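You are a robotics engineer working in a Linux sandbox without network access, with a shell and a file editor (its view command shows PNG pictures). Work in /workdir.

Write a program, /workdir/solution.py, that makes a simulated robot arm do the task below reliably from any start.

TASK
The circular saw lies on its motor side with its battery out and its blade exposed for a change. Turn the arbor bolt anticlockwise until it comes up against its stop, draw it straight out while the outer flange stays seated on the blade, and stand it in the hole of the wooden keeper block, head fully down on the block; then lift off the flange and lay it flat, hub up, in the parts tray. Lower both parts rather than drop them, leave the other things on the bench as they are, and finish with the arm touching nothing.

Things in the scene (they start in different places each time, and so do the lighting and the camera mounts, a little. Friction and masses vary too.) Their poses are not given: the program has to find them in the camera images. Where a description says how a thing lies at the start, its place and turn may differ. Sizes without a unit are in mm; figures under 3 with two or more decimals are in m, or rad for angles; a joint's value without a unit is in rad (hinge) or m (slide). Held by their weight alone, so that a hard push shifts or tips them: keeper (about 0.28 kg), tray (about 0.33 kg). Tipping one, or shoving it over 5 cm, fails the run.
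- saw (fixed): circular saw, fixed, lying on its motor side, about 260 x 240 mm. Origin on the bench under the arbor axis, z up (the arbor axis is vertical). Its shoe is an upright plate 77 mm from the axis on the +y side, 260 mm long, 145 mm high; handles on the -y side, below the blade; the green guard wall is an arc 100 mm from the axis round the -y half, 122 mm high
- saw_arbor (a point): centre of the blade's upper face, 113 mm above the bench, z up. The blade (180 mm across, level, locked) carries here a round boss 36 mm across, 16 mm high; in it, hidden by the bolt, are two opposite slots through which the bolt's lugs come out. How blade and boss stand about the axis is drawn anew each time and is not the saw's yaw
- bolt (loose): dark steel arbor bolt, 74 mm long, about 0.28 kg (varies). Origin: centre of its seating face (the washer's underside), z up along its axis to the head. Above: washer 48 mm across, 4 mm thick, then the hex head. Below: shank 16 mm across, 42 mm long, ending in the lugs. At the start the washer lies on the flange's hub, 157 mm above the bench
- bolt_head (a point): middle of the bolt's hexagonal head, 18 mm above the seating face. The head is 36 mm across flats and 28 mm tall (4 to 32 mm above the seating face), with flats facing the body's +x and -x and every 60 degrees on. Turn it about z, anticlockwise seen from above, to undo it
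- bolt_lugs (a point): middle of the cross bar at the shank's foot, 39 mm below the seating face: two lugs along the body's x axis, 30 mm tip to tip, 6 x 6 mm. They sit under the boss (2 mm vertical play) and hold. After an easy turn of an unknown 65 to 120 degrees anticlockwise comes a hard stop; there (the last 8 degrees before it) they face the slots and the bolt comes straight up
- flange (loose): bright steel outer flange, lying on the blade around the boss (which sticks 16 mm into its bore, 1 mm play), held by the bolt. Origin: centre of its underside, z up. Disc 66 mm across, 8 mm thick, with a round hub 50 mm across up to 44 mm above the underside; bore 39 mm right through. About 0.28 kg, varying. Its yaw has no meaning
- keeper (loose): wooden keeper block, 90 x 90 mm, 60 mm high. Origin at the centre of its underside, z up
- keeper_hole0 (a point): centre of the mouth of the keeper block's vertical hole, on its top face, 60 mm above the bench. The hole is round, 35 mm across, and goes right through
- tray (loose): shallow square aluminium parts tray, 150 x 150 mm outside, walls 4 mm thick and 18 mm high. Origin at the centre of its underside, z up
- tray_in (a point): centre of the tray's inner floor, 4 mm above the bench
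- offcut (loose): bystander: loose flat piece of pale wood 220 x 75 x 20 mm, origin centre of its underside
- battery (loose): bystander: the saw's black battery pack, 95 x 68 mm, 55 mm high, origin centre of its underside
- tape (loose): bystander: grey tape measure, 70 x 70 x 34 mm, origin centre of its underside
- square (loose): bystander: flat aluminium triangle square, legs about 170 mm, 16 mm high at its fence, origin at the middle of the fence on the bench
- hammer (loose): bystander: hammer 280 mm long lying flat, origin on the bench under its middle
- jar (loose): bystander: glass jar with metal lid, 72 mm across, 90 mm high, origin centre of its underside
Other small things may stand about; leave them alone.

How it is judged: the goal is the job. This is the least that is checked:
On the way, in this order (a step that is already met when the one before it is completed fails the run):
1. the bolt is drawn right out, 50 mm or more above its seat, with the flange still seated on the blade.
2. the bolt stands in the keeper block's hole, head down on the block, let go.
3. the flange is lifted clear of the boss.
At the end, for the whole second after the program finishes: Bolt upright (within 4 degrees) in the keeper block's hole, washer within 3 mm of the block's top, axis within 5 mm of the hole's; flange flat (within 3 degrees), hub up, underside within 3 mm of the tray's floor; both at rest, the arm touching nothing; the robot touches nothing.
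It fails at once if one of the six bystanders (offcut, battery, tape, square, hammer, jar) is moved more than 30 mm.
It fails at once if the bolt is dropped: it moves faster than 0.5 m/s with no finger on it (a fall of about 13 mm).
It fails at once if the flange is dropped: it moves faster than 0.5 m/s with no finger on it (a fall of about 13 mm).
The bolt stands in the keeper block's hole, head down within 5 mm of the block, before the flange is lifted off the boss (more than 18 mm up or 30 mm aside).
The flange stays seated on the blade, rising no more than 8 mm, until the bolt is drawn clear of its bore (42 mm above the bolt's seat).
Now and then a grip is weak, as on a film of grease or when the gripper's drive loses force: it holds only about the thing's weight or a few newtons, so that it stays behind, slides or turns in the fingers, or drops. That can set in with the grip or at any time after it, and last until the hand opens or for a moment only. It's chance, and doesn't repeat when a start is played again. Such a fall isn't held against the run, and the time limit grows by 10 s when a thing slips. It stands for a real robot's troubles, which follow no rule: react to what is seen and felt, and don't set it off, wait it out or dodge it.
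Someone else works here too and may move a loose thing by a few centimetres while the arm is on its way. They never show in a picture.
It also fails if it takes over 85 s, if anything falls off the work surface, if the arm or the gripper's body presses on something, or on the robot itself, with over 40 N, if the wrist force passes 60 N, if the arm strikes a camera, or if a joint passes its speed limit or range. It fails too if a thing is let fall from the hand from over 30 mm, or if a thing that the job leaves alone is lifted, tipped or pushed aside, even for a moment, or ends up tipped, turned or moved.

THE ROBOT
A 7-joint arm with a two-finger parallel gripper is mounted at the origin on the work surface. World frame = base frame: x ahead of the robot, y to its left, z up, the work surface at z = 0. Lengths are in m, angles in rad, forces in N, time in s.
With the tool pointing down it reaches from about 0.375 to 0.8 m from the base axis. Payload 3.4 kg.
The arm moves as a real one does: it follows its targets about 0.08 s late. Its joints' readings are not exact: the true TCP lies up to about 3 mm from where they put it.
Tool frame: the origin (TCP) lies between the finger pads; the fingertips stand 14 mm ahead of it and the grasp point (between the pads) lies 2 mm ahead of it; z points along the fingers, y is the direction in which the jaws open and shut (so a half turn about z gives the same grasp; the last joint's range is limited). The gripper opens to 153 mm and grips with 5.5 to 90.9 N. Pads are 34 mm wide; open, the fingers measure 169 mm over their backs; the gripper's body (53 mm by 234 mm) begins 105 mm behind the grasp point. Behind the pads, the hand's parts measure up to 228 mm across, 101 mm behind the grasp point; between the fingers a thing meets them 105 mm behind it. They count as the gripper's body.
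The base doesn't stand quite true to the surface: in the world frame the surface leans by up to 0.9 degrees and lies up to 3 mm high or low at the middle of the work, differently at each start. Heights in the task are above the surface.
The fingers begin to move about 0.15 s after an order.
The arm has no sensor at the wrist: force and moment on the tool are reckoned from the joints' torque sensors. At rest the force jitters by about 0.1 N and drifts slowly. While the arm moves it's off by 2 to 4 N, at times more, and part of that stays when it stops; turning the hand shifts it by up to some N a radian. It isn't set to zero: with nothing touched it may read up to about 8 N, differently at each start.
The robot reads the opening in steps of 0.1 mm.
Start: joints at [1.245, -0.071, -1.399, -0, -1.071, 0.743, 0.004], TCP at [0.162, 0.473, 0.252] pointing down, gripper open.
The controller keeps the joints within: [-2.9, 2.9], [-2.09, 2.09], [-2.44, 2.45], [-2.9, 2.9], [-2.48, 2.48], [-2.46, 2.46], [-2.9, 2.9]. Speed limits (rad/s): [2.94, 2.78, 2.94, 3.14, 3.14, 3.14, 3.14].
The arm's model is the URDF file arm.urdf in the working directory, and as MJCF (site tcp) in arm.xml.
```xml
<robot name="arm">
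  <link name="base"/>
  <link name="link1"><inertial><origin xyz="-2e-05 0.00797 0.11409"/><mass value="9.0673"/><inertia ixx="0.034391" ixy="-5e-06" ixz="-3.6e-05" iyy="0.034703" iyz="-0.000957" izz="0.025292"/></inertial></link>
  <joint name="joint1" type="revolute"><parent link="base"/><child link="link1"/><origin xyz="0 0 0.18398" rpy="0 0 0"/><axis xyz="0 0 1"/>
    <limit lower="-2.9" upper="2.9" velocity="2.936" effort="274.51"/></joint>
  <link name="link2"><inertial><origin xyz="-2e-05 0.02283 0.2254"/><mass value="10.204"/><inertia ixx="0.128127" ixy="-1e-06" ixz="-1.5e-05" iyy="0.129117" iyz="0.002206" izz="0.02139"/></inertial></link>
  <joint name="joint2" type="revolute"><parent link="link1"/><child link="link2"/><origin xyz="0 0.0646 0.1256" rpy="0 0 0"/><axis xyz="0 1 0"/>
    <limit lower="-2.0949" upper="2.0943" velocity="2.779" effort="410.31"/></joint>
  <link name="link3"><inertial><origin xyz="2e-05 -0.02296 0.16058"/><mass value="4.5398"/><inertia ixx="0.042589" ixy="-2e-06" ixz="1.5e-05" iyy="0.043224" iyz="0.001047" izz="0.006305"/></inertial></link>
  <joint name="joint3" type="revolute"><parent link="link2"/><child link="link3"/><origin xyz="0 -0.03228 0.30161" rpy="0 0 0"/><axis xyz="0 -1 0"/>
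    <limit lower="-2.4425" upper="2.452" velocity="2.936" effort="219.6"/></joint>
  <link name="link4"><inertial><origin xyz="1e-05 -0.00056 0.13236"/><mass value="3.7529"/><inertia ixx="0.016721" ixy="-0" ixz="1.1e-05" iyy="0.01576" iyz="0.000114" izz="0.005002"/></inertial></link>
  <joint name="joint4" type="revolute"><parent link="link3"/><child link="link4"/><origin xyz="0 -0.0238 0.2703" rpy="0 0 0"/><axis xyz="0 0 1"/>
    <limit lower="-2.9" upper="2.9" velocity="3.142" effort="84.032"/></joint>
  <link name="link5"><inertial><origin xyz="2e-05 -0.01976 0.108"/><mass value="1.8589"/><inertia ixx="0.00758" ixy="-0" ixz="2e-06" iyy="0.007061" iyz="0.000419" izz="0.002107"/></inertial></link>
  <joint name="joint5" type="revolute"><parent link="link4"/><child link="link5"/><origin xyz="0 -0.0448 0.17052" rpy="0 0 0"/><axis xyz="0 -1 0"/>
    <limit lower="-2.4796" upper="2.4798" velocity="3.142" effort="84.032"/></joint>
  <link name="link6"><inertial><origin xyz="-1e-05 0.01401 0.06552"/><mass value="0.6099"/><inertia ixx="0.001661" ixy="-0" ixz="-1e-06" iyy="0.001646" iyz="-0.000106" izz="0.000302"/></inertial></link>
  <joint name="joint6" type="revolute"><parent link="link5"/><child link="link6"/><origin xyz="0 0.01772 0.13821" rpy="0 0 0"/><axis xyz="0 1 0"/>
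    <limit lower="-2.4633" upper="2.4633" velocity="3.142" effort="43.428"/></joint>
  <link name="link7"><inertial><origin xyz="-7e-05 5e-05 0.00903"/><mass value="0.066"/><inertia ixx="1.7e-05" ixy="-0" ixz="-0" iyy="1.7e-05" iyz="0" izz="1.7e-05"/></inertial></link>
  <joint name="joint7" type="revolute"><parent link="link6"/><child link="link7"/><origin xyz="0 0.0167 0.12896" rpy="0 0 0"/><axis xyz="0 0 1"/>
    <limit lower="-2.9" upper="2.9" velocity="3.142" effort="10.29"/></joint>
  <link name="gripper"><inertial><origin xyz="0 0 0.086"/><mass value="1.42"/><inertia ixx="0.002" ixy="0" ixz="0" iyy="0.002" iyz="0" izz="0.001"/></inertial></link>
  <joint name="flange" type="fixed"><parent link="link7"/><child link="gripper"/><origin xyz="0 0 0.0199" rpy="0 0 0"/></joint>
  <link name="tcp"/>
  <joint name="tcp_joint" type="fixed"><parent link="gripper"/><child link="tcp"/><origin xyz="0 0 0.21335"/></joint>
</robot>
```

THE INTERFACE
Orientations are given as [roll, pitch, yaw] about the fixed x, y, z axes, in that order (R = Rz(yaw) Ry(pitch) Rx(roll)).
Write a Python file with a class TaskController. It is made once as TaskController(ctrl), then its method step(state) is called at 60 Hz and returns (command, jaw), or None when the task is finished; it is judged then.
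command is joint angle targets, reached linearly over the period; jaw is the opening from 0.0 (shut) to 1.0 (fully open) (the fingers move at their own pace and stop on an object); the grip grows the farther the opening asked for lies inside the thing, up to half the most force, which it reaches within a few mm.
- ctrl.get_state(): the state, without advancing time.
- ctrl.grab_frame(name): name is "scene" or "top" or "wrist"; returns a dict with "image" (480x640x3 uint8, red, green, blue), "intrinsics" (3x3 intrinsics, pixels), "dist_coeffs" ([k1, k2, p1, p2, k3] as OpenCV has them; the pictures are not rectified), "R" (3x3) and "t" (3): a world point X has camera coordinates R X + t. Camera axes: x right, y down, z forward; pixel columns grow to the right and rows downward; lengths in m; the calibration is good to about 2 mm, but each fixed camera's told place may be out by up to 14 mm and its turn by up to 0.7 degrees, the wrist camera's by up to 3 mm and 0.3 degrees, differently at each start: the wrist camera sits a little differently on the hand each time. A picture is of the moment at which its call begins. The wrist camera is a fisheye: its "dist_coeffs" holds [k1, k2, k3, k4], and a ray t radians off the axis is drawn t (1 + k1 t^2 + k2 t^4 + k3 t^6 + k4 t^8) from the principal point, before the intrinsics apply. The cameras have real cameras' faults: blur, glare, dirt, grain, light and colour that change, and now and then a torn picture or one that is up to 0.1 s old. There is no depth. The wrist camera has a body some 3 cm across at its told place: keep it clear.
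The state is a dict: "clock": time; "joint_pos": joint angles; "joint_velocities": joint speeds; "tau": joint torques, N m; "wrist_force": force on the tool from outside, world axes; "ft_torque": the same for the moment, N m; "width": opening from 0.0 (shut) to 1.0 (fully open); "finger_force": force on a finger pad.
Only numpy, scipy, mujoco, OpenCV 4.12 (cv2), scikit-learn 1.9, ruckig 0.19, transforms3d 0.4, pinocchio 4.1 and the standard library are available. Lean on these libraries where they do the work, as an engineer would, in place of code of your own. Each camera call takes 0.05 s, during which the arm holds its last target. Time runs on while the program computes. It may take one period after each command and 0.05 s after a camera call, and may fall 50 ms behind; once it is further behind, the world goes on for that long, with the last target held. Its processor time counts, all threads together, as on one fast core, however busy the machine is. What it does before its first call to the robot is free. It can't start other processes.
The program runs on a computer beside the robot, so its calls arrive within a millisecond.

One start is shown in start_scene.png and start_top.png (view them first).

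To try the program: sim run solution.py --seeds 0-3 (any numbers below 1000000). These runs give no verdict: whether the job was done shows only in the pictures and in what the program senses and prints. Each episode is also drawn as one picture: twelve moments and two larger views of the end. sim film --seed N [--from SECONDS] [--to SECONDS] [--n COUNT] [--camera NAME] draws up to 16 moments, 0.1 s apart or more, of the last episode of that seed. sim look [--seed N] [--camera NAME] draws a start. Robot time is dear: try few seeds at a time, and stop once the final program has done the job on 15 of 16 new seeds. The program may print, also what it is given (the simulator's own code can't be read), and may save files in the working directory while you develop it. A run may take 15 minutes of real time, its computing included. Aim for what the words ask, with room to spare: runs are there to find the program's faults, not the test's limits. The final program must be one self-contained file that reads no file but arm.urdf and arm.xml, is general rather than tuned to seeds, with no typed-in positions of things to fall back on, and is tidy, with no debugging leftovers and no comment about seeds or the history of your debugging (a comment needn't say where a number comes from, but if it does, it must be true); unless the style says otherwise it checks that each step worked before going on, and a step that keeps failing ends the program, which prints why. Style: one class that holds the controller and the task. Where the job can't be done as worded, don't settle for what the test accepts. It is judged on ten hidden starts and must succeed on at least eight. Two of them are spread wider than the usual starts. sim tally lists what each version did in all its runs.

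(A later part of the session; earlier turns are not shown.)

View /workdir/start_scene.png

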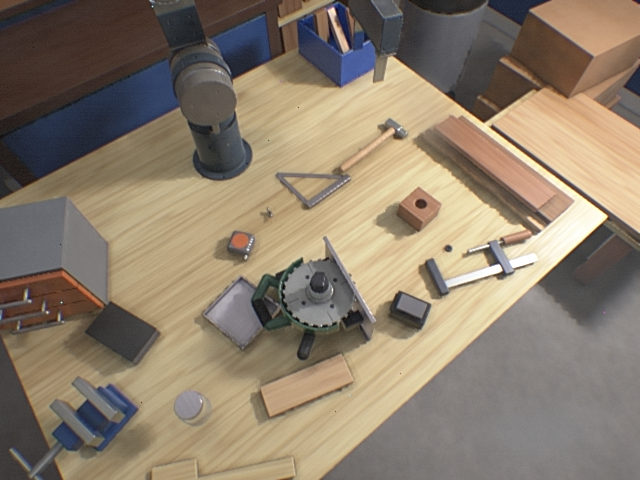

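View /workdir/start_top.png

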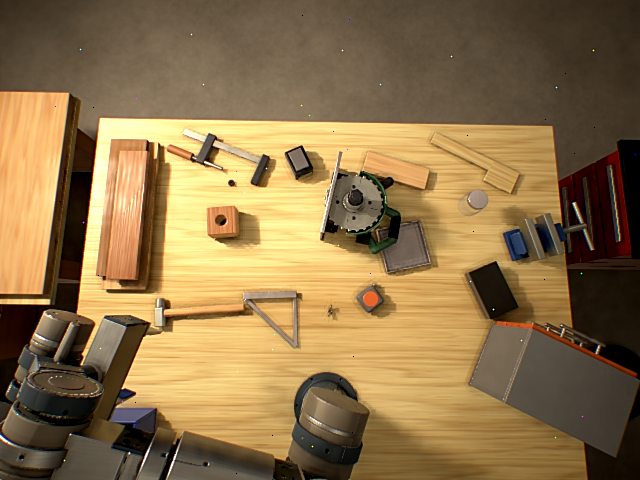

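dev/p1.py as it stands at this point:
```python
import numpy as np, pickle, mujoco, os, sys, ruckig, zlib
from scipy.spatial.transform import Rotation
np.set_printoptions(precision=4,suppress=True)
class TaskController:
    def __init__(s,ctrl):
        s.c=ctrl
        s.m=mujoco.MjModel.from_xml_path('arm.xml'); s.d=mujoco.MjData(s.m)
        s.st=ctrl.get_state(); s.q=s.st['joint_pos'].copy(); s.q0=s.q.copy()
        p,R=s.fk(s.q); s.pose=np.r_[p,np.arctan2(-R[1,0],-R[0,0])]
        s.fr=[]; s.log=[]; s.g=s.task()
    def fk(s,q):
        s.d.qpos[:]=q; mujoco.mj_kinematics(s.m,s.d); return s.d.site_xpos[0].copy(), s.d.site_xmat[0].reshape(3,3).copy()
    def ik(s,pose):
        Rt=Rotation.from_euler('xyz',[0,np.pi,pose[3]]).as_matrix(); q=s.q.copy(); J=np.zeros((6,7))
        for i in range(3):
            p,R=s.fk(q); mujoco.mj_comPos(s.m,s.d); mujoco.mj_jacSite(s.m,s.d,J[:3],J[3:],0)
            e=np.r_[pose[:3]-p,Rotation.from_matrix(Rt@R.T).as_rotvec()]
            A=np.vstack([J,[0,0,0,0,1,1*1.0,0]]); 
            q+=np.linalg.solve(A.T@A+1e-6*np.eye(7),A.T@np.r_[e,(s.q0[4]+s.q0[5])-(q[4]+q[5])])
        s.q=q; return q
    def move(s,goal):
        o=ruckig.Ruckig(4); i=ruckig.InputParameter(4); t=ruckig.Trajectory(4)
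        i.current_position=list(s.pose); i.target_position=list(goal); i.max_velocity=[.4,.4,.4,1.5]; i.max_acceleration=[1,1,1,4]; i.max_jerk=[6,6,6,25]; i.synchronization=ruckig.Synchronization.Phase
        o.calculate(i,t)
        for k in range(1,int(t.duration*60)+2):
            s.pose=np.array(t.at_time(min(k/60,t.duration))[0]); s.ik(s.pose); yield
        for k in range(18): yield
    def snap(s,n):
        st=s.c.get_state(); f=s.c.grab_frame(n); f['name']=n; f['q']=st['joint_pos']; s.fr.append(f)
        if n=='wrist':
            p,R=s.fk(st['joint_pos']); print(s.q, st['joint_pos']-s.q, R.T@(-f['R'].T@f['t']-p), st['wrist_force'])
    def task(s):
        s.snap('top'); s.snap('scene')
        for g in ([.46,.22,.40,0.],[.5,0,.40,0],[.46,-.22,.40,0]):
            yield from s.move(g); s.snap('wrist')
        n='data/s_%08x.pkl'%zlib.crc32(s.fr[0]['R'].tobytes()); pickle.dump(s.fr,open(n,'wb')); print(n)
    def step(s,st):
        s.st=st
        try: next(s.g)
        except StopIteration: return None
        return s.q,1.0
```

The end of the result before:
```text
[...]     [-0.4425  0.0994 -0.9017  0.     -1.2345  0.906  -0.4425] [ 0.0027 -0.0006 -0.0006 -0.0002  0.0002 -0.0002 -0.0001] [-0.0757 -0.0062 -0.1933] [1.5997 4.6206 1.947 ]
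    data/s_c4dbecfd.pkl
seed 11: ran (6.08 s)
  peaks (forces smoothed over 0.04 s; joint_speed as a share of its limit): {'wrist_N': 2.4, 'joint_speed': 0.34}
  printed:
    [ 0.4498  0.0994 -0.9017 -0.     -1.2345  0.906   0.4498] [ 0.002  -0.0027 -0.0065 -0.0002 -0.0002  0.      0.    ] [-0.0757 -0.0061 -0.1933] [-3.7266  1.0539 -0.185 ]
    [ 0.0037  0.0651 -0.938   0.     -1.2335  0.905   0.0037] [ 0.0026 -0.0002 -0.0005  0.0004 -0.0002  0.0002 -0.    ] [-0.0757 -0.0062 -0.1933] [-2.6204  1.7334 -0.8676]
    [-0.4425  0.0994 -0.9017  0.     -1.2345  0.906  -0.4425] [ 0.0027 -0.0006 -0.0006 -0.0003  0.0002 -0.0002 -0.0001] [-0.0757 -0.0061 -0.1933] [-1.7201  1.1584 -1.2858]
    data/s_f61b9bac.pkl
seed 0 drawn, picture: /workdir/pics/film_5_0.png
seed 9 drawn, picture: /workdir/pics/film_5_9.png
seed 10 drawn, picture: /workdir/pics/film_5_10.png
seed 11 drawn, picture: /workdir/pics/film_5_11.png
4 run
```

```bash
cd /workdir; python -c "
import cv2,numpy as np,pickle
rows=[]
for n in '26f51c4f 904dd9ff c4dbecfd f61b9bac'.split():
    fr=pickle.load(open(f'data/s_{n}.pkl','rb')); rows.append(np.hstack([fr[i]['image'][...,::-1] for i in (1,2,4)]))
cv2.imwrite('m.png',np.vstack(rows))"
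```

View /workdir/m.png

View /workdir/pics/film_5_0.png

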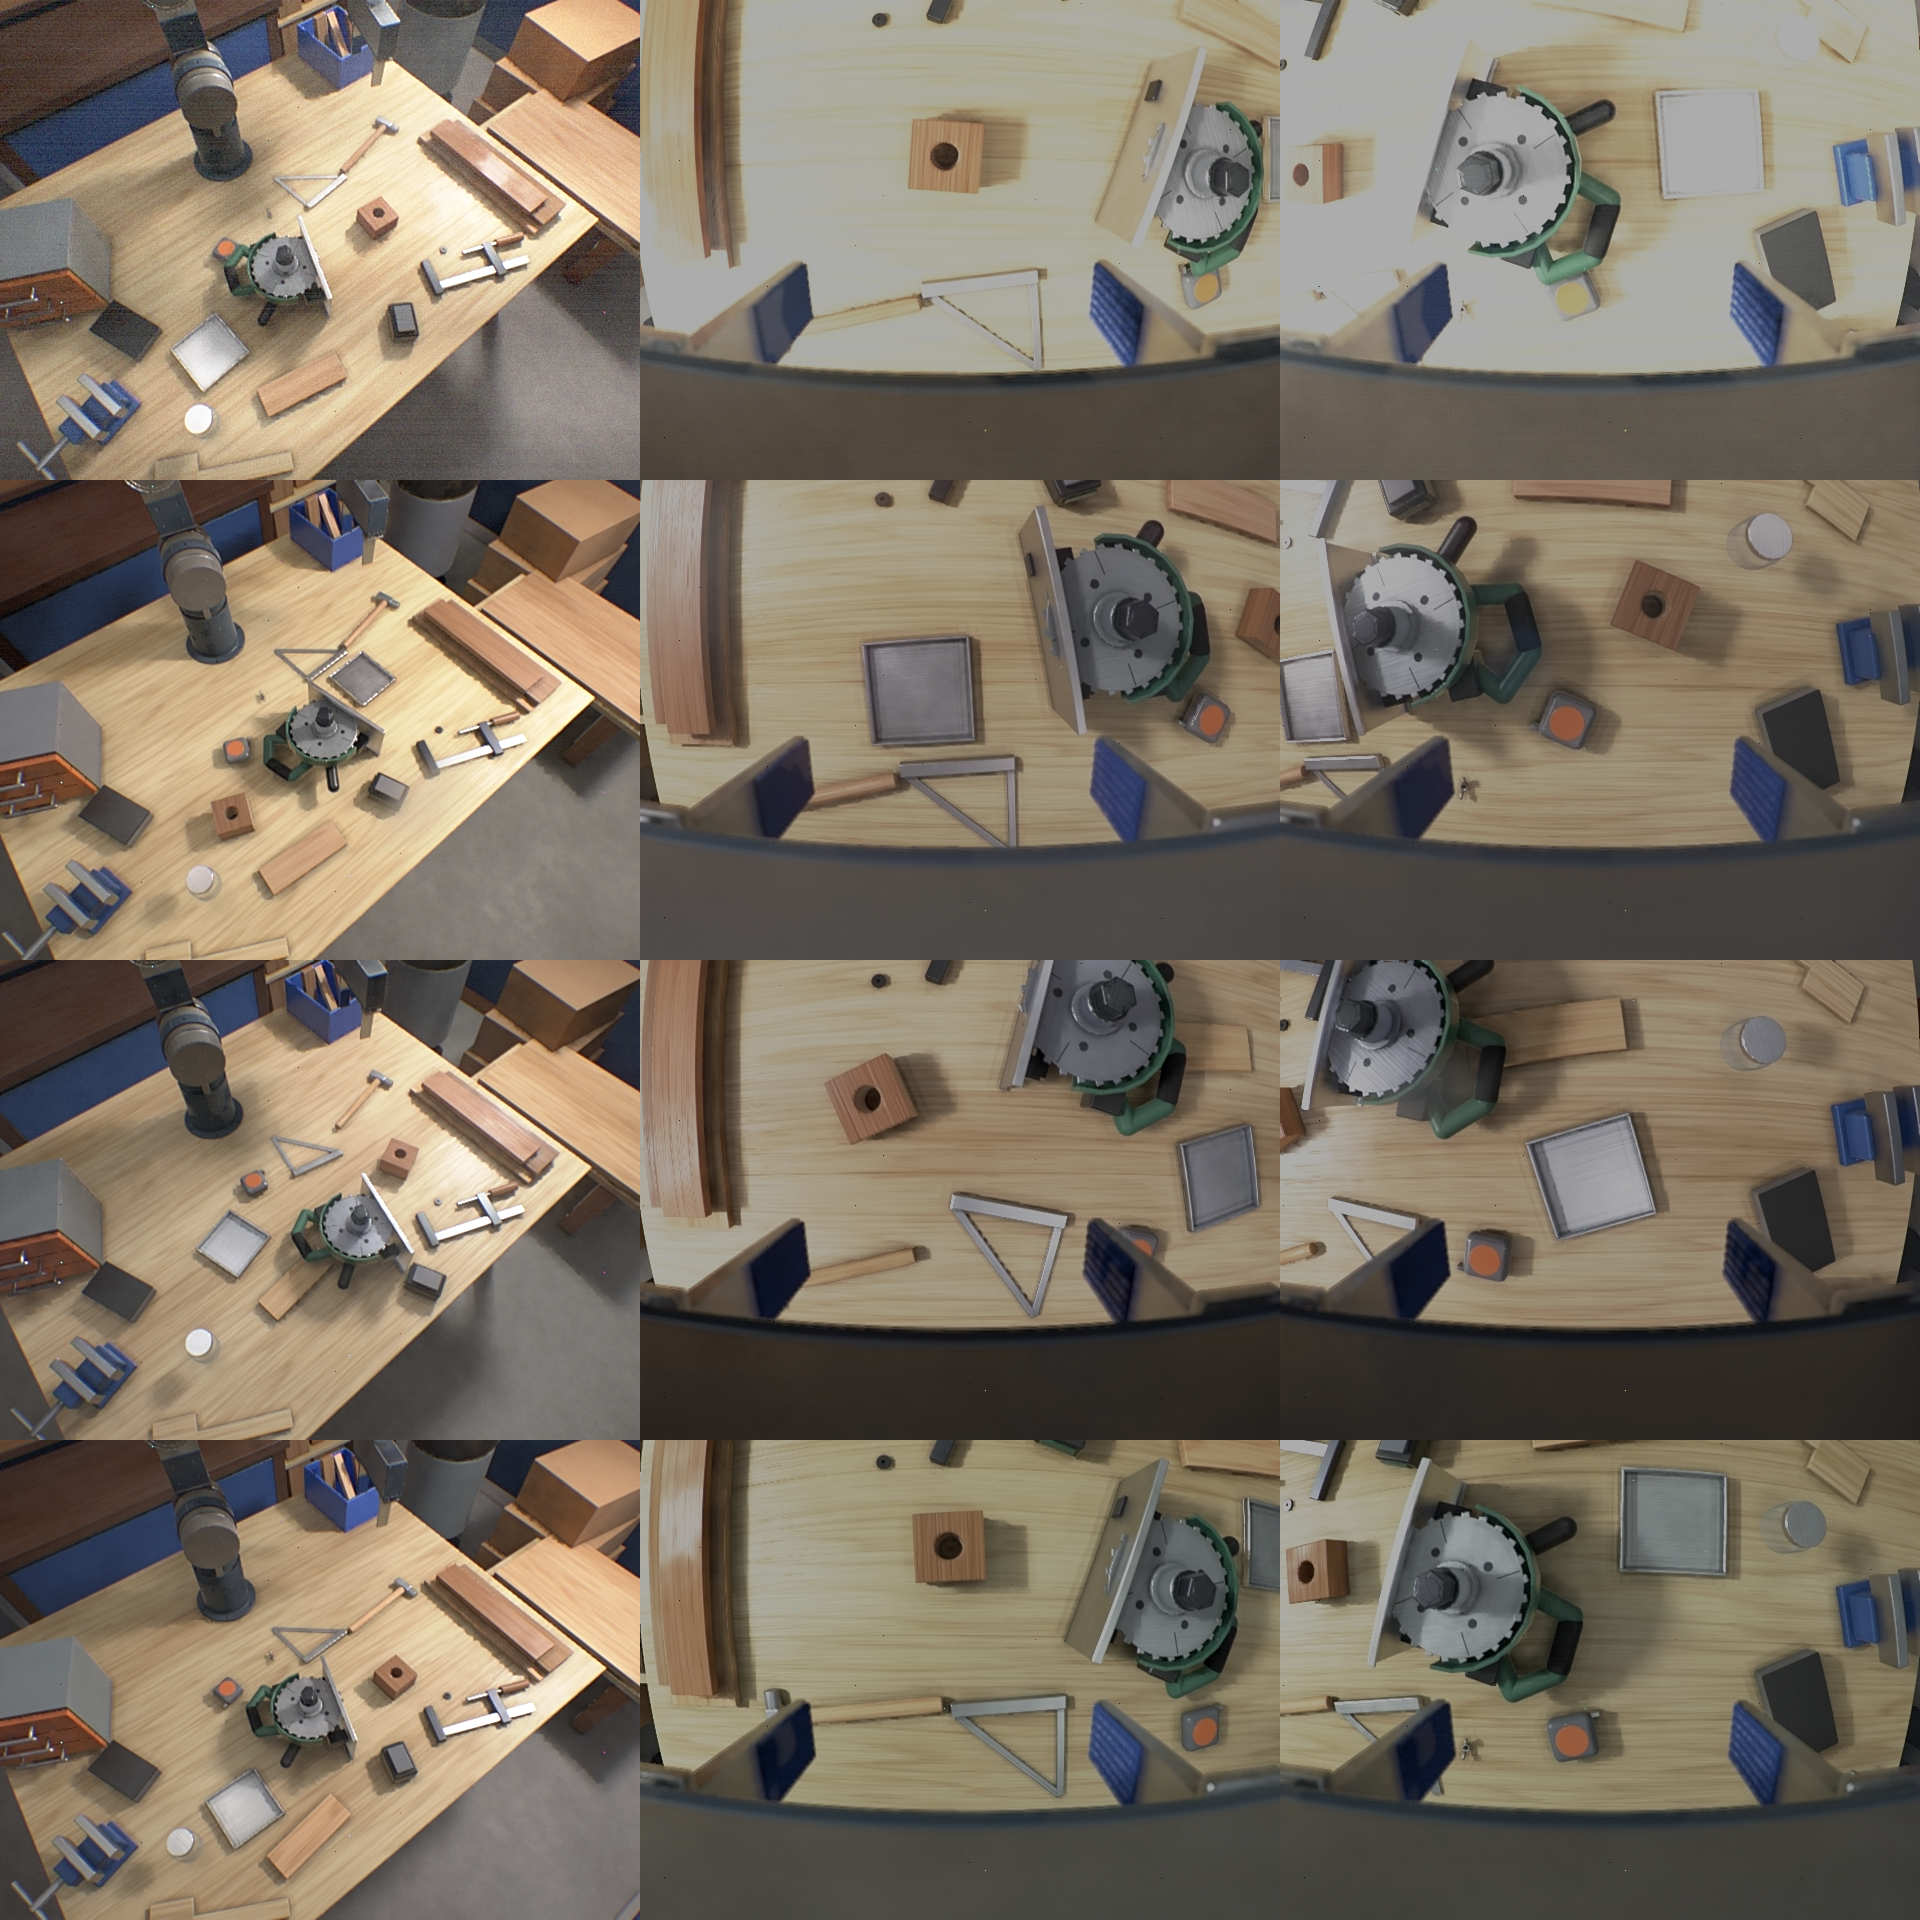

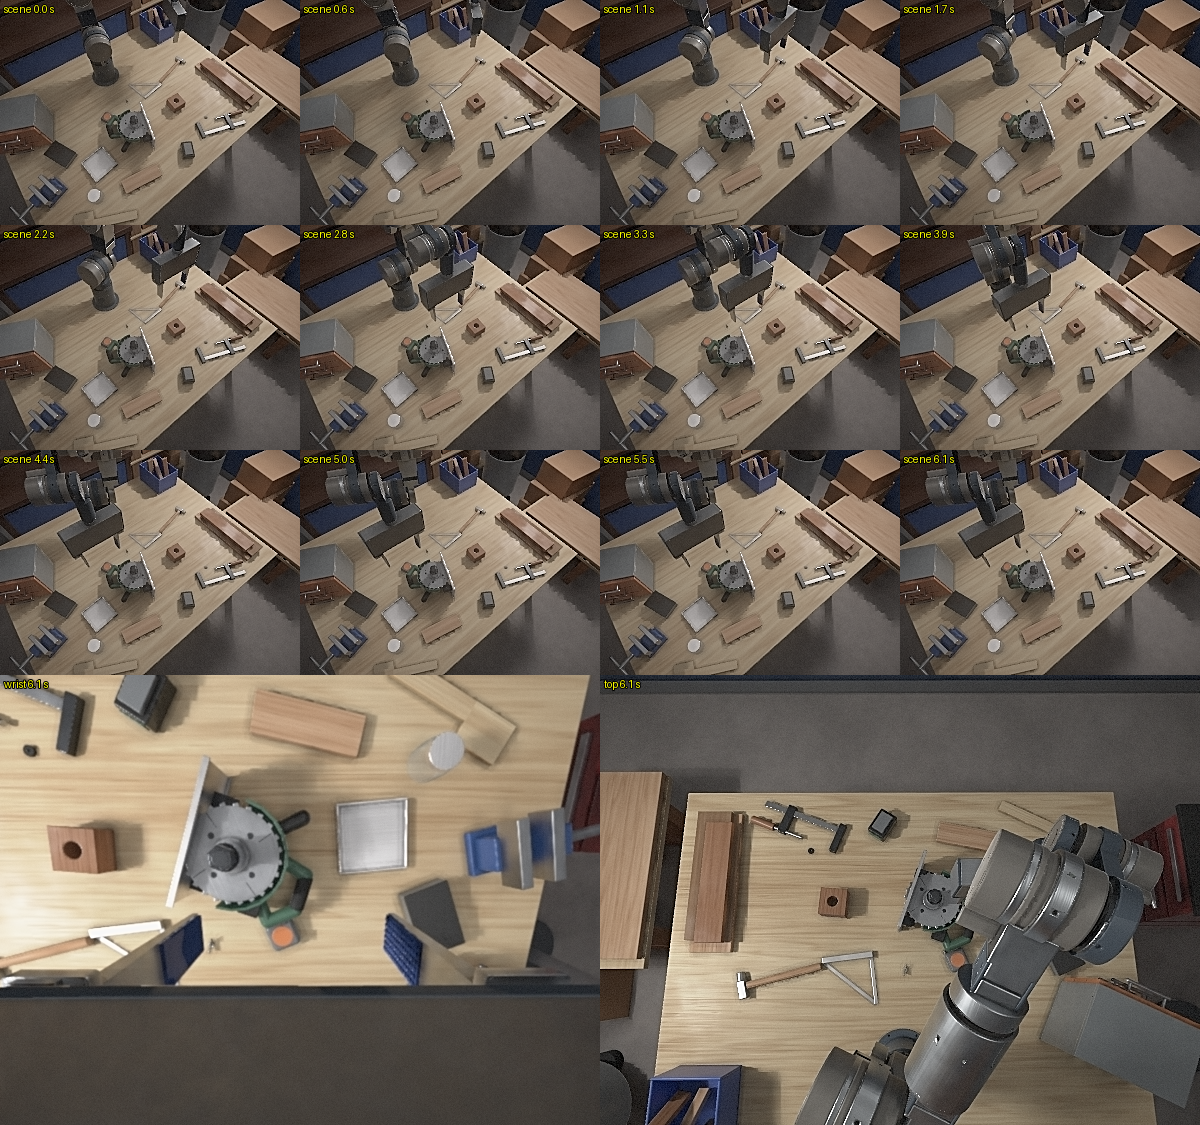

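```bash
cd /workdir; cat > dev/v.py <<'E'
import numpy as np, cv2, pickle, glob, time
cv2.setNumThreads(1)
def project(f,P):
    c=P@f['R'].T+f['t']; K=f['intrinsics']; k=f['dist_coeffs']
    if f['name']=='wrist':
        r=np.hypot(c[...,0],c[...,1])+1e-12; t=np.arctan2(r,c[...,2]); t2=t*t
        u=c[...,:2]*(t*(1+t2*(k[0]+t2*(k[1]+t2*(k[2]+t2*k[3]))))/r)[...,None]
    else:
        u=c[...,:2]/c[...,2:]; r2=(u*u).sum(-1,keepdims=True); u=u*(1+r2*(k[0]+r2*(k[1]+r2*k[4])))
    return u*[K[0,0],K[1,1]]+K[:2,2]
def ortho(f,z,lo,hi,res):
    X,Y=np.meshgrid(np.arange(lo[0],hi[0],res),np.arange(lo[1],hi[1],res))
    uv=project(f,np.dstack([X,Y,np.full_like(X,z)])).astype(np.float32)
    im=cv2.remap(f['smooth'],uv,None,cv2.INTER_LINEAR,borderMode=cv2.BORDER_REPLICATE)
    ok=(uv[...,0]>2)&(uv[...,0]<637)&(uv[...,1]>2)&(uv[...,1]<(350 if f['name']=='wrist' else 477))
    return im,ok
def field(im,ok):
    gx=cv2.Sobel(im,-1,1,0); gy=cv2.Sobel(im,-1,0,1)
    a=(gx*gx).sum(2); b=(gy*gy).sum(2); c=(gx*gy).sum(2); e=a+b
    w=ok/(e+8*np.median(e[ok])+.02)
    return cv2.GaussianBlur(np.dstack([(a-b)*w,2*c*w]).astype(np.float32),(0,0),.8)
def poly(n,ap,k=12):
    a=np.repeat(np.arange(n)*2*np.pi/n,k); s=np.tile(np.linspace(-.85,.85,k),n)*ap*np.tan(np.pi/n)
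    N=np.c_[np.cos(a),np.sin(a)]; return N*ap+np.c_[-N[:,1],N[:,0]]*s[:,None],a
def circ(r,k=48):
    a=np.arange(k)*2*np.pi/k; return r*np.c_[np.cos(a),np.sin(a)],a
SH={'saw':(.113,[circ(.087,120),circ(.033,30)],[0]),'keeper':(.06,[poly(4,.045,16),circ(.0175,40)],np.arange(0,90,6)),'tray':(.018,[poly(4,.074,30)],np.arange(0,90,4))}
if __name__=='__main__':
  res=.003; lo=(.15,-.62); hi=(.92,.62)
  for fn in sorted(glob.glob('data/s_*.pkl')):
    fr=pickle.load(open(fn,'rb')); print(fn)
    for f in fr: f['smooth']=np.log(cv2.GaussianBlur(cv2.medianBlur(f['image'],3).astype(np.float32),(0,0),.6)+20)
    for name,(z,parts,yaws) in SH.items():
      for grp in ([0],[1],[2,3,4]):
        t0=time.time(); F=0;W=0
        for i in grp:
            im,ok=ortho(fr[i],z,lo,hi,res); F=F+field(im,ok); W=W+ok
        F=(F/np.maximum(W,1)[...,None]).astype(np.float32)
        P=np.vstack([p[0] for p in parts]); A=np.hstack([p[1] for p in parts]); h=int(np.linalg.norm(P,axis=1).max()/res)+2
        S=[]
        for y in np.radians(yaws):
            Q=np.round(P@np.array([[np.cos(y),np.sin(y)],[-np.sin(y),np.cos(y)]])/res).astype(int)+h
            T=np.zeros((2*h+1,2*h+1,2),np.float32); np.add.at(T,(Q[:,1],Q[:,0]),np.c_[np.cos(2*(A+y)),np.sin(2*(A+y))]/len(A))
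            S.append(cv2.matchTemplate(F,T,cv2.TM_CCORR))
        S=np.array(S); M=S.max(0); out=[]
        for k in range(3):
            _,v,_,l=cv2.minMaxLoc(M); out.append('%.2f (%.3f %.3f %2d)'%(v,lo[0]+(l[0]+h)*res,lo[1]+(l[1]+h)*res,yaws[S[:,l[1],l[0]].argmax()])); cv2.circle(M,l,20,-1,-1)
        print(' ',name,grp,*out,'%.2f'%(time.time()-t0))
E
python dev/v.py
```

```text
data/s_26f51c4f.pkl
  saw [0] 0.49 (0.516 -0.101  0) 0.25 (0.357 -0.509  0) 0.24 (0.810 0.055  0) 0.06
  saw [1] 0.46 (0.495 -0.095  0) 0.23 (0.558 -0.389  0) 0.22 (0.402 -0.527  0) 0.03
  saw [2, 3, 4] 0.39 (0.501 -0.116  0) 0.23 (0.381 -0.482  0) 0.19 (0.531 -0.170  0) 0.08
  keeper [0] 0.63 (0.528 0.235 84) 0.39 (0.330 -0.182 18) 0.37 (0.795 0.067 48) 0.21
  keeper [1] 0.77 (0.501 0.247 84) 0.43 (0.804 0.355 66) 0.33 (0.327 -0.539 24) 0.19
  keeper [2, 3, 4] 0.67 (0.513 0.235 84) 0.29 (0.399 -0.503 24) 0.26 (0.333 -0.173 12) 0.22
  tray [0] 0.60 (0.549 -0.383  4) 0.42 (0.261 0.169  8) 0.37 (0.780 0.322 68) 0.20
  tray [1] 0.67 (0.540 -0.377  4) 0.34 (0.252 0.175  8) 0.32 (0.765 0.367 68) 0.19
  tray [2, 3, 4] 0.67 (0.540 -0.383  4) 0.32 (0.516 -0.518  8) 0.31 (0.363 -0.515 20) 0.22
data/s_904dd9ff.pkl
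  saw [0] 0.49 (0.552 0.022  0) 0.24 (0.363 -0.512  0) 0.24 (0.603 -0.011  0) 0.02
  saw [1] 0.36 (0.537 0.040  0) 0.34 (0.471 0.193  0) 0.21 (0.411 -0.512  0) 0.02
  saw [2, 3, 4] 0.35 (0.540 0.025  0) 0.19 (0.378 -0.479  0) 0.18 (0.504 -0.029  0) 0.05
  keeper [0] 0.65 (0.573 -0.284 72) 0.39 (0.411 -0.167 78) 0.38 (0.402 -0.503 24) 0.17
  keeper [1] 0.62 (0.555 -0.281 66) 0.37 (0.414 -0.173 42) 0.35 (0.807 0.349 66) 0.17
  keeper [2, 3, 4] 0.42 (0.561 -0.293 66) 0.25 (0.666 -0.047 60) 0.24 (0.396 -0.512 24) 0.21
  tray [0] 0.55 (0.438 0.277  4) 0.39 (0.372 -0.512 24) 0.35 (0.600 0.010 16) 0.18
  tray [1] 0.71 (0.432 0.280  4) 0.40 (0.753 0.334 68) 0.34 (0.537 0.100 12) 0.18
  tray [2, 3, 4] 0.68 (0.432 0.268  4) 0.25 (0.774 -0.269 84) 0.25 (0.702 0.466  0) 0.21
data/s_c4dbecfd.pkl
  saw [0] 0.50 (0.648 0.052  0) 0.27 (0.351 -0.509  0) 0.23 (0.501 0.286  0) 0.02
  saw [1] 0.47 (0.657 0.064  0) 0.24 (0.423 -0.515  0) 0.23 (0.501 -0.227  0) 0.02
  saw [2, 3, 4] 0.38 (0.645 0.043  0) 0.17 (0.387 -0.473  0) 0.16 (0.591 0.016  0) 0.05
  keeper [0] 0.71 (0.540 0.334 24) 0.39 (0.387 -0.503 24) 0.38 (0.327 -0.527 24) 0.19
  keeper [1] 0.74 (0.546 0.349 24) 0.45 (0.822 0.355 66) 0.38 (0.579 0.265 18) 0.18
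  keeper [2, 3, 4] 0.66 (0.537 0.331 24) 0.25 (0.396 -0.503 24) 0.21 (0.549 0.271  6) 0.21
  tray [0] 0.62 (0.426 -0.230 16) 0.36 (0.297 0.151 80) 0.35 (0.765 0.322 68) 0.19
  tray [1] 0.79 (0.441 -0.203 16) 0.37 (0.588 0.085  0) 0.36 (0.648 0.112 76) 0.19
  tray [2, 3, 4] 0.59 (0.435 -0.212 16) 0.31 (0.312 0.142 80) 0.29 (0.288 -0.005 80) 0.22
data/s_f61b9bac.pkl
  saw [0] 0.40 (0.522 -0.044  0) 0.39 (0.324 -0.524  0) 0.26 (0.576 -0.281  0) 0.02
  saw [1] 0.39 (0.531 -0.068  0) 0.27 (0.678 -0.317  0) 0.25 (0.585 0.151  0) 0.02
  saw [2, 3, 4] 0.37 (0.531 -0.062  0) 0.20 (0.474 -0.089  0) 0.19 (0.375 -0.479  0) 0.05
  keeper [0] 0.49 (0.303 -0.176 72) 0.39 (0.420 -0.116 24) 0.38 (0.591 -0.167 18) 0.18
  keeper [1] 0.78 (0.573 0.220  6) 0.42 (0.798 0.328 66) 0.39 (0.585 0.130  0) 0.19
  keeper [2, 3, 4] 0.60 (0.576 0.226  0) 0.23 (0.393 -0.509 24) 0.23 (0.768 0.328 54) 0.20
  tray [0] 0.74 (0.615 -0.341  0) 0.37 (0.600 -0.065 76) 0.36 (0.477 -0.224 80) 0.18
  tray [1] 0.65 (0.630 -0.335 88) 0.34 (0.534 0.118 72) 0.34 (0.747 0.313 68) 0.18
  tray [2, 3, 4] 0.67 (0.621 -0.329 88) 0.27 (0.681 -0.326  4) 0.27 (0.444 0.148  0) 0.20
```

```bash
cd /workdir; python - <<'E'
s=open('dev/p1.py').read()
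a=s.index("        s.snap('top'); s.snap('scene')"); b=s.index("    def step(")
s=s[:a]+'''        s.snap('top'); key='%08x'%zlib.crc32(s.fr[0]['R'].tobytes())
        b,k={'26f51c4f':((.501,-.116),(.513,.235)),'c4dbecfd':((.645,.043),(.537,.331)),'904dd9ff':((.540,.025),(.561,-.293))}[key]
        for g in ([k[0]-.075,k[1],.25,0],[k[0]-.05,k[1],.15,0],[k[0]-.05,k[1],.25,0],[b[0]-.075,b[1],.25,0.],[b[0],b[1],.25,0],[b[0],b[1],.25,1.5],[b[0],b[1],.25,-1.5],[b[0],b[1],.215,-1.5]):
            yield from s.move(g); s.snap('wrist')
        for i in range(8):
            for k in range(6): yield
            print(s.st['joint_pos']-s.q,s.st['wrist_force'],s.st['ft_torque'])
        n='data/c_%s.pkl'%key; pickle.dump(s.fr,open(n,'wb')); print(n)
'''+s[b:]
open('dev/p2.py','w').write(s)
E
sim run dev/p2.py --seeds 0,10;python -c "
import cv2,numpy as np,pickle
rows=[]
for n in '26f51c4f c4dbecfd'.split():
    fr=pickle.load(open(f'data/c_{n}.pkl','rb')); rows.append(np.hstack([fr[i]['image'][:380,:,::-1] for i in (2,4,5)])); rows.append(np.hstack([fr[i]['image'][:380,:,::-1] for i in (6,7,8)]))
cv2.imwrite('m.png',np.vstack(rows))"
```

View /workdir/m.png

```text
seed 0: ran (14.87 s)
  peaks (forces smoothed over 0.04 s; joint_speed as a share of its limit): {'wrist_N': 1.94, 'joint_speed': 0.47}
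  printed:
    [ 0.4962 -0.0814 -1.4139 -0.     -1.0688  0.7403  0.4962] [ 0.0026 -0.0016 -0.0014 -0.0003 -0.0002  0.0002  0.    ] [-0.0757 -0.0062 -0.1933] [ 5.0298 -0.7836 -3.5413]
    [ 0.4733 -0.0113 -1.5542 -0.     -0.9636  0.6351  0.4733] [-0.0003 -0.0011  0.0023  0.0001  0.0001 -0.      0.    ] [-0.0757 -0.0062 -0.1933] [ 4.827  -1.6037 -4.9984]
    [ 0.4733 -0.0082 -1.3428 -0.     -1.0677  0.7393  0.4733] [ 0.      0.0001 -0.0036  0.0001 -0.0001 -0.0001  0.    ] [-0.0757 -0.0062 -0.1933] [ 3.8064 -0.7089 -4.009 ]
    [-0.2616 -0.2648 -1.5772 -0.     -1.0788  0.7503 -0.2616] [ 0.0023 -0.001  -0.0008  0.0003 -0.0002  0.0003 -0.0001] [-0.0757 -0.0062 -0.1933] [ 4.7056 -1.573  -4.2535]
    [-0.2239 -0.0247 -1.3591  0.     -1.0678  0.7394 -0.2239] [ 0.     -0.0038 -0.0035 -0.      0.0005 -0.0006 -0.0001] [-0.0757 -0.0062 -0.1933] [ 3.453  0.195 -3.769]
    [-0.2239 -0.0247 -1.3591  0.     -1.0678  0.7394 -1.7239] [ 0.     -0.0001 -0.0001 -0.      0.     -0.      0.    ] [-0.0757 -0.0062 -0.1933] [-0.1117  2.134  -2.9781]
    [-0.2239 -0.0247 -1.3591 -0.     -1.0678  0.7394  1.2761] [ 0. -0. -0. -0. -0. -0. -0.] [-0.0757 -0.0062 -0.1933] [-0.0504 -5.5317 -5.2758]
    [-0.2239 -0.0333 -1.4408 -0.     -1.0313  0.7028  1.2761] [ 0.     -0.0002  0.0028 -0.      0.0002 -0.     -0.    ] [-0.0757 -0.0062 -0.1933] [ 1.1192 -4.1852 -3.8613]
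    [ 0.     -0.0002  0.0028 -0.      0.0002 -0.     -0.    ] [ 1.1421 -4.2103 -3.7519] [-0.7636 -0.354   0.1686]
    [ 0.     -0.0002  0.0028 -0.      0.0002 -0.      0.    ] [ 1.1569 -4.2482 -3.736 ] [-0.7523 -0.3663  0.1847]
    [ 0.     -0.0002  0.0028 -0.      0.0002 -0.     -0.    ] [ 1.2254 -4.1938 -3.7377] [-0.7594 -0.3641  0.1919]
    [ 0.     -0.0002  0.0028 -0.      0.0002 -0.     -0.    ] [ 1.1708 -4.1521 -3.7164] [-0.7484 -0.3389  0.1777]
    [ 0.     -0.0002  0.0028 -0.      0.0002 -0.     -0.    ] [ 1.1688 -4.2172 -3.7652] [-0.7735 -0.3664  0.1676]
    [ 0.     -0.0002  0.0029 -0.      0.0002 -0.     -0.    ] [ 1.1192 -4.212  -3.718 ] [-0.7672 -0.3709  0.1866]
    [ 0.     -0.0002  0.0028 -0.      0.0002 -0.      0.    ] [ 1.1349 -4.1718 -3.8121] [-0.7687 -0.3404  0.1818]
    [ 0.     -0.0002  0.0028 -0.      0.0002 -0.     -0.    ] [ 1.0496 -4.2088 -3.7588] [-0.7741 -0.3364  0.1858]
    data/c_26f51c4f.pkl
seed 10: ran (14.72 s)
  peaks (forces smoothed over 0.04 s; joint_speed as a share of its limit): {'wrist_N': 1.94, 'joint_speed': 0.47}
  printed:
    [ 0.625   0.1566 -1.1702 -0.     -1.0716  0.7432  0.625 ] [ 0.0025 -0.0023 -0.0023 -0.0002  0.0001 -0.0001  0.    ] [-0.0757 -0.0062 -0.1933] [2.4509 4.1234 2.1938]
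    [ 0.6001  0.2192 -1.3087 -0.     -0.9711  0.6426  0.6001] [-0.0001 -0.001   0.0025 -0.      0.      0.0001  0.    ] [-0.0757 -0.0062 -0.1933] [2.457  4.5807 2.3208]
    [ 0.6001  0.2276 -1.0906 -0.     -1.0759  0.7475  0.6001] [-0.0001  0.0001 -0.0038  0.0001 -0.0001 -0.0001  0.    ] [-0.0757 -0.0062 -0.1933] [3.2831 4.9721 2.8856]
    [ 0.0785  0.1679 -1.1578 -0.     -1.0722  0.7437  0.0785] [ 0.0023 -0.0005 -0.0006  0.0001  0.     -0.     -0.0001] [-0.0757 -0.0061 -0.1933] [0.8285 5.2222 2.4759]
    [ 0.0694  0.441  -0.8325  0.     -1.0983  0.7698  0.0694] [ 0.0001 -0.0041 -0.0052  0.0001 -0.0003  0.0003 -0.    ] [-0.0757 -0.0061 -0.1933] [1.7037 5.1003 2.98  ]
    [ 0.0694  0.441  -0.8325  0.     -1.0983  0.7698 -1.4306] [ 0.0001 -0.0001 -0.0001  0.0001 -0.0003  0.0003 -0.0001] [-0.0757 -0.0062 -0.1933] [1.0955 4.4363 3.8923]
    [ 0.0694  0.441  -0.8325 -0.     -1.0983  0.7698  1.5694] [-0.     -0.     -0.      0.0001 -0.      0.0003 -0.    ] [-0.0757 -0.0062 -0.1933] [2.2704 4.1768 2.1327]
    [ 0.0694  0.4233 -0.929  -0.     -1.0589  0.7305  1.5694] [-0.     -0.0001  0.003  -0.0001  0.0002 -0.0001 -0.    ] [-0.0757 -0.0062 -0.1933] [3.414  2.7434 3.0785]
    [-0.     -0.0001  0.0013 -0.0001  0.0002 -0.0001 -0.    ] [3.7228 2.8327 3.281 ] [-0.6441 -0.098   0.7903]
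    [-0.     -0.0001  0.0005 -0.0001  0.0002 -0.0001 -0.    ] [3.9187 2.7189 3.4553] [-0.6391 -0.107   0.8393]
    [-0.     -0.      0.0003 -0.0001  0.0002 -0.0001  0.    ] [3.9295 2.6565 3.6912] [-0.6796 -0.1376  0.7926]
    [-0.     -0.      0.0002 -0.0001  0.0002 -0.0001 -0.    ] [3.8878 2.6419 3.7007] [-0.6779 -0.1313  0.8013]
    [-0.     -0.0001  0.0002 -0.0001  0.0002 -0.0001 -0.    ] [3.8756 2.7408 3.7643] [-0.6956 -0.153   0.8045]
    [-0.     -0.0001  0.0001 -0.0001  0.0002 -0.0001  0.    ] [3.7922 2.6497 3.8504] [-0.7147 -0.173   0.809 ]
    [-0.     -0.0001  0.     -0.0001  0.0002 -0.0001 -0.    ] [3.8946 2.6536 3.7897] [-0.7057 -0.1503  0.8091]
    [-0.     -0.0001  0.     -0.0001  0.0002 -0.0001 -0.    ] [3.876  2.7408 3.7034] [-0.6991 -0.1244  0.8009]
    data/c_c4dbecfd.pkl
seed 0 drawn, picture: /workdir/pics/film_7_0.png
seed 10 drawn, picture: /workdir/pics/film_7_10.png
2 run
```

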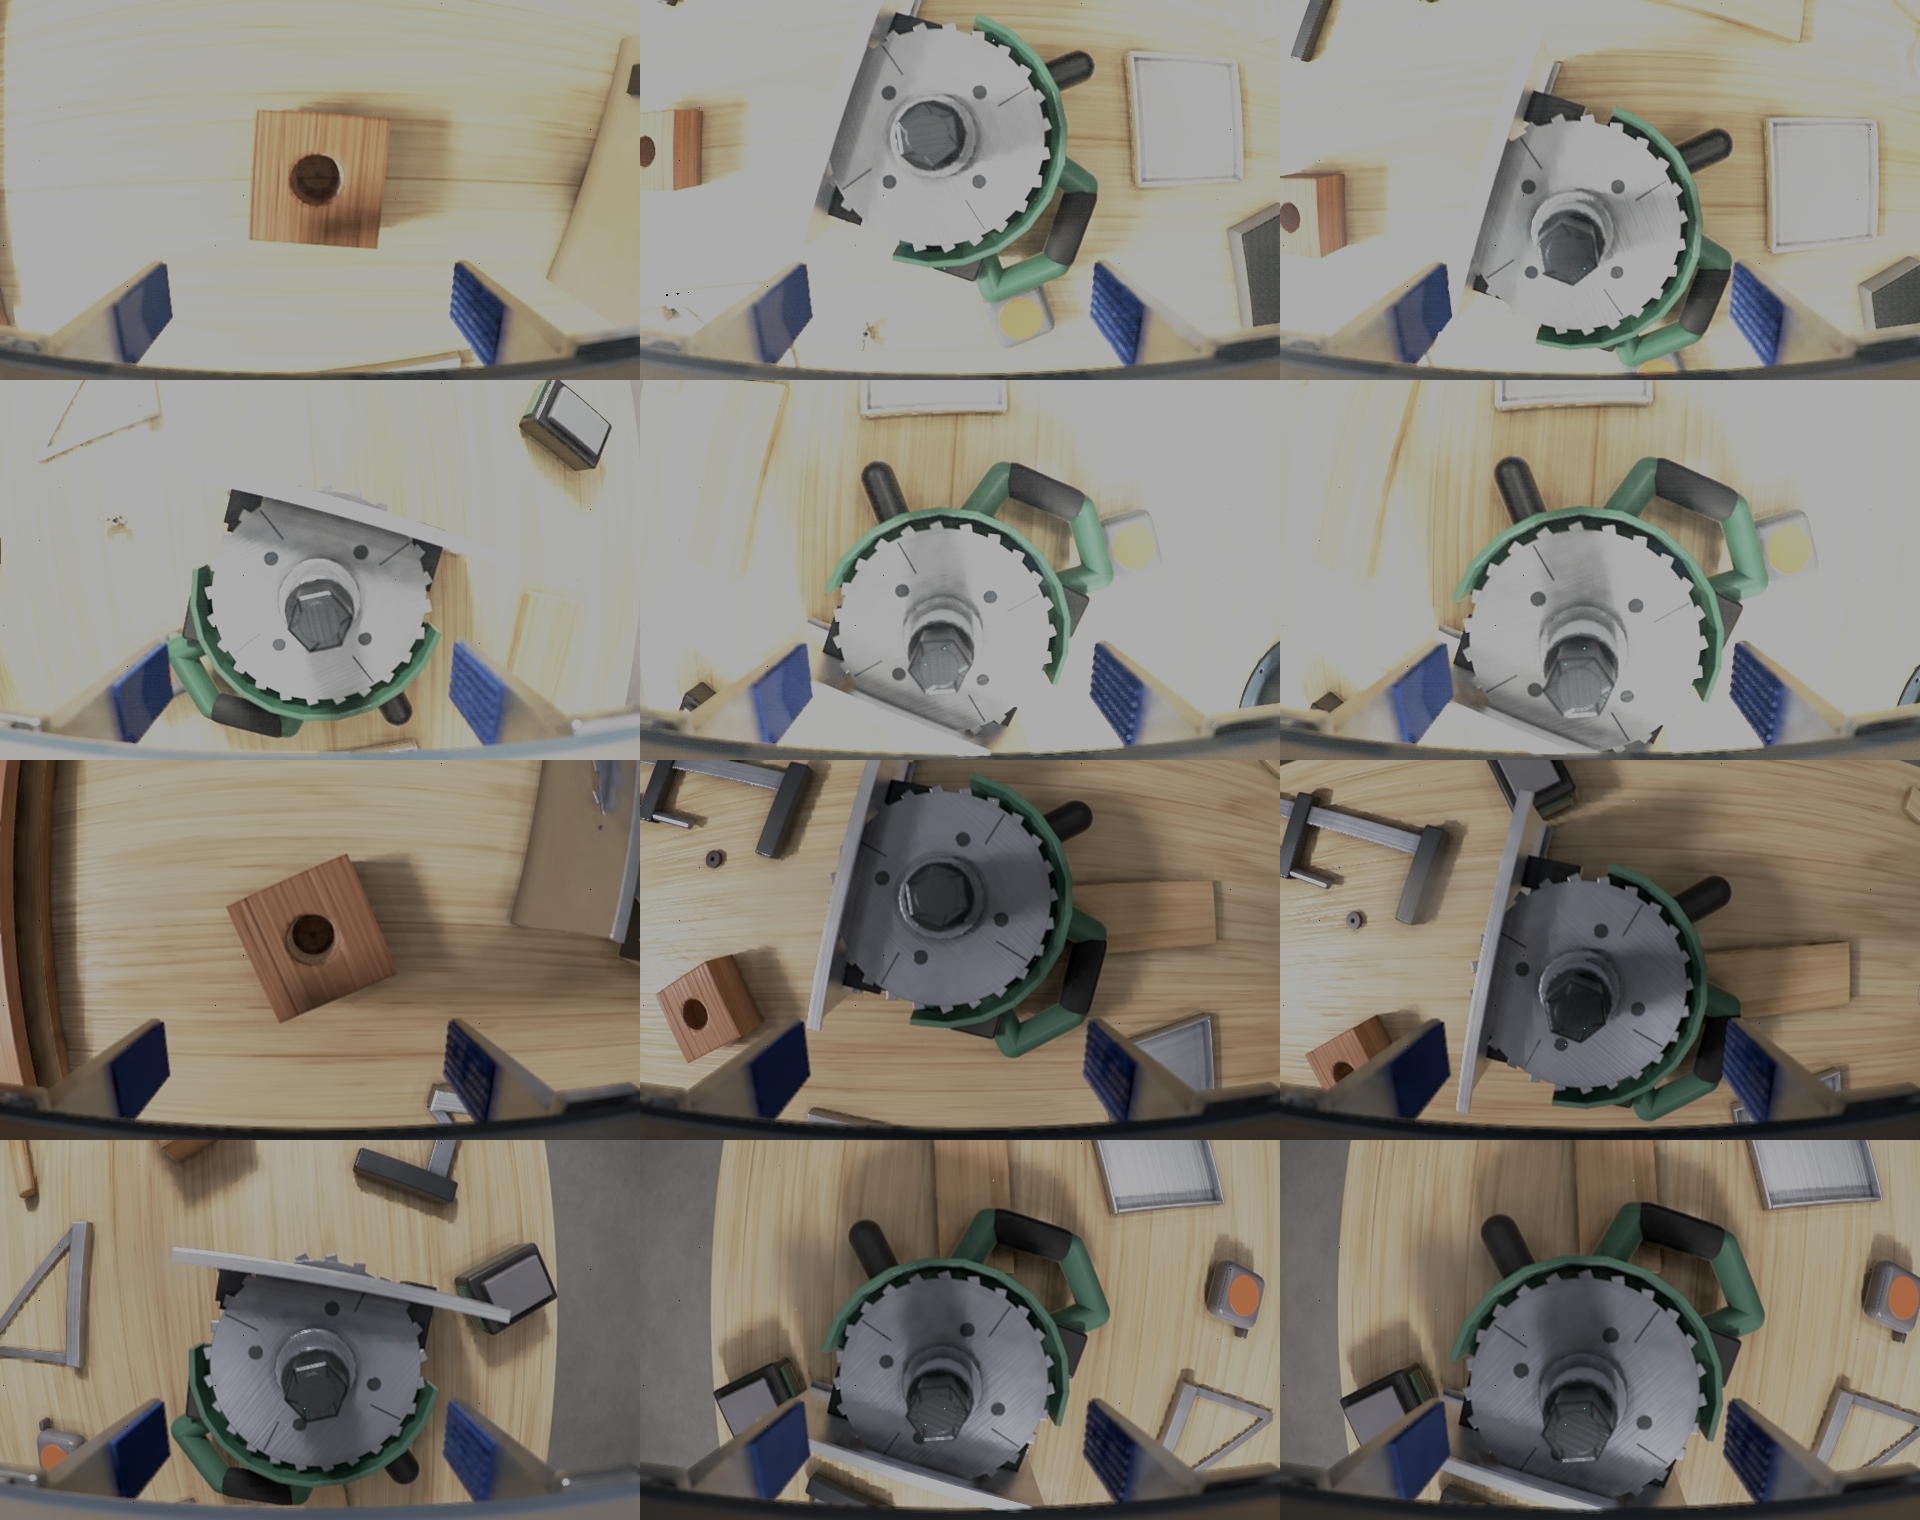

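```bash
cd /workdir; cat > dev/z.py <<'E'
from v import *
rows=[]
for n,b in (('26f51c4f',(.501,-.116)),('c4dbecfd',(.645,.043))):
    fr=pickle.load(open(f'data/c_{n}.pkl','rb')); r=[]
    for f in fr[4:9]:
        f['smooth']=f['image']; im,_=ortho(f,.186,np.array(b)-.045,np.array(b)+.04499,.00025); r.append(np.clip(im[...,::-1]*1.6,0,255).astype('uint8'))
    rows.append(np.hstack(r))
cv2.imwrite('m.png',np.vstack(rows))
E
python dev/z.py
```

View /workdir/m.png

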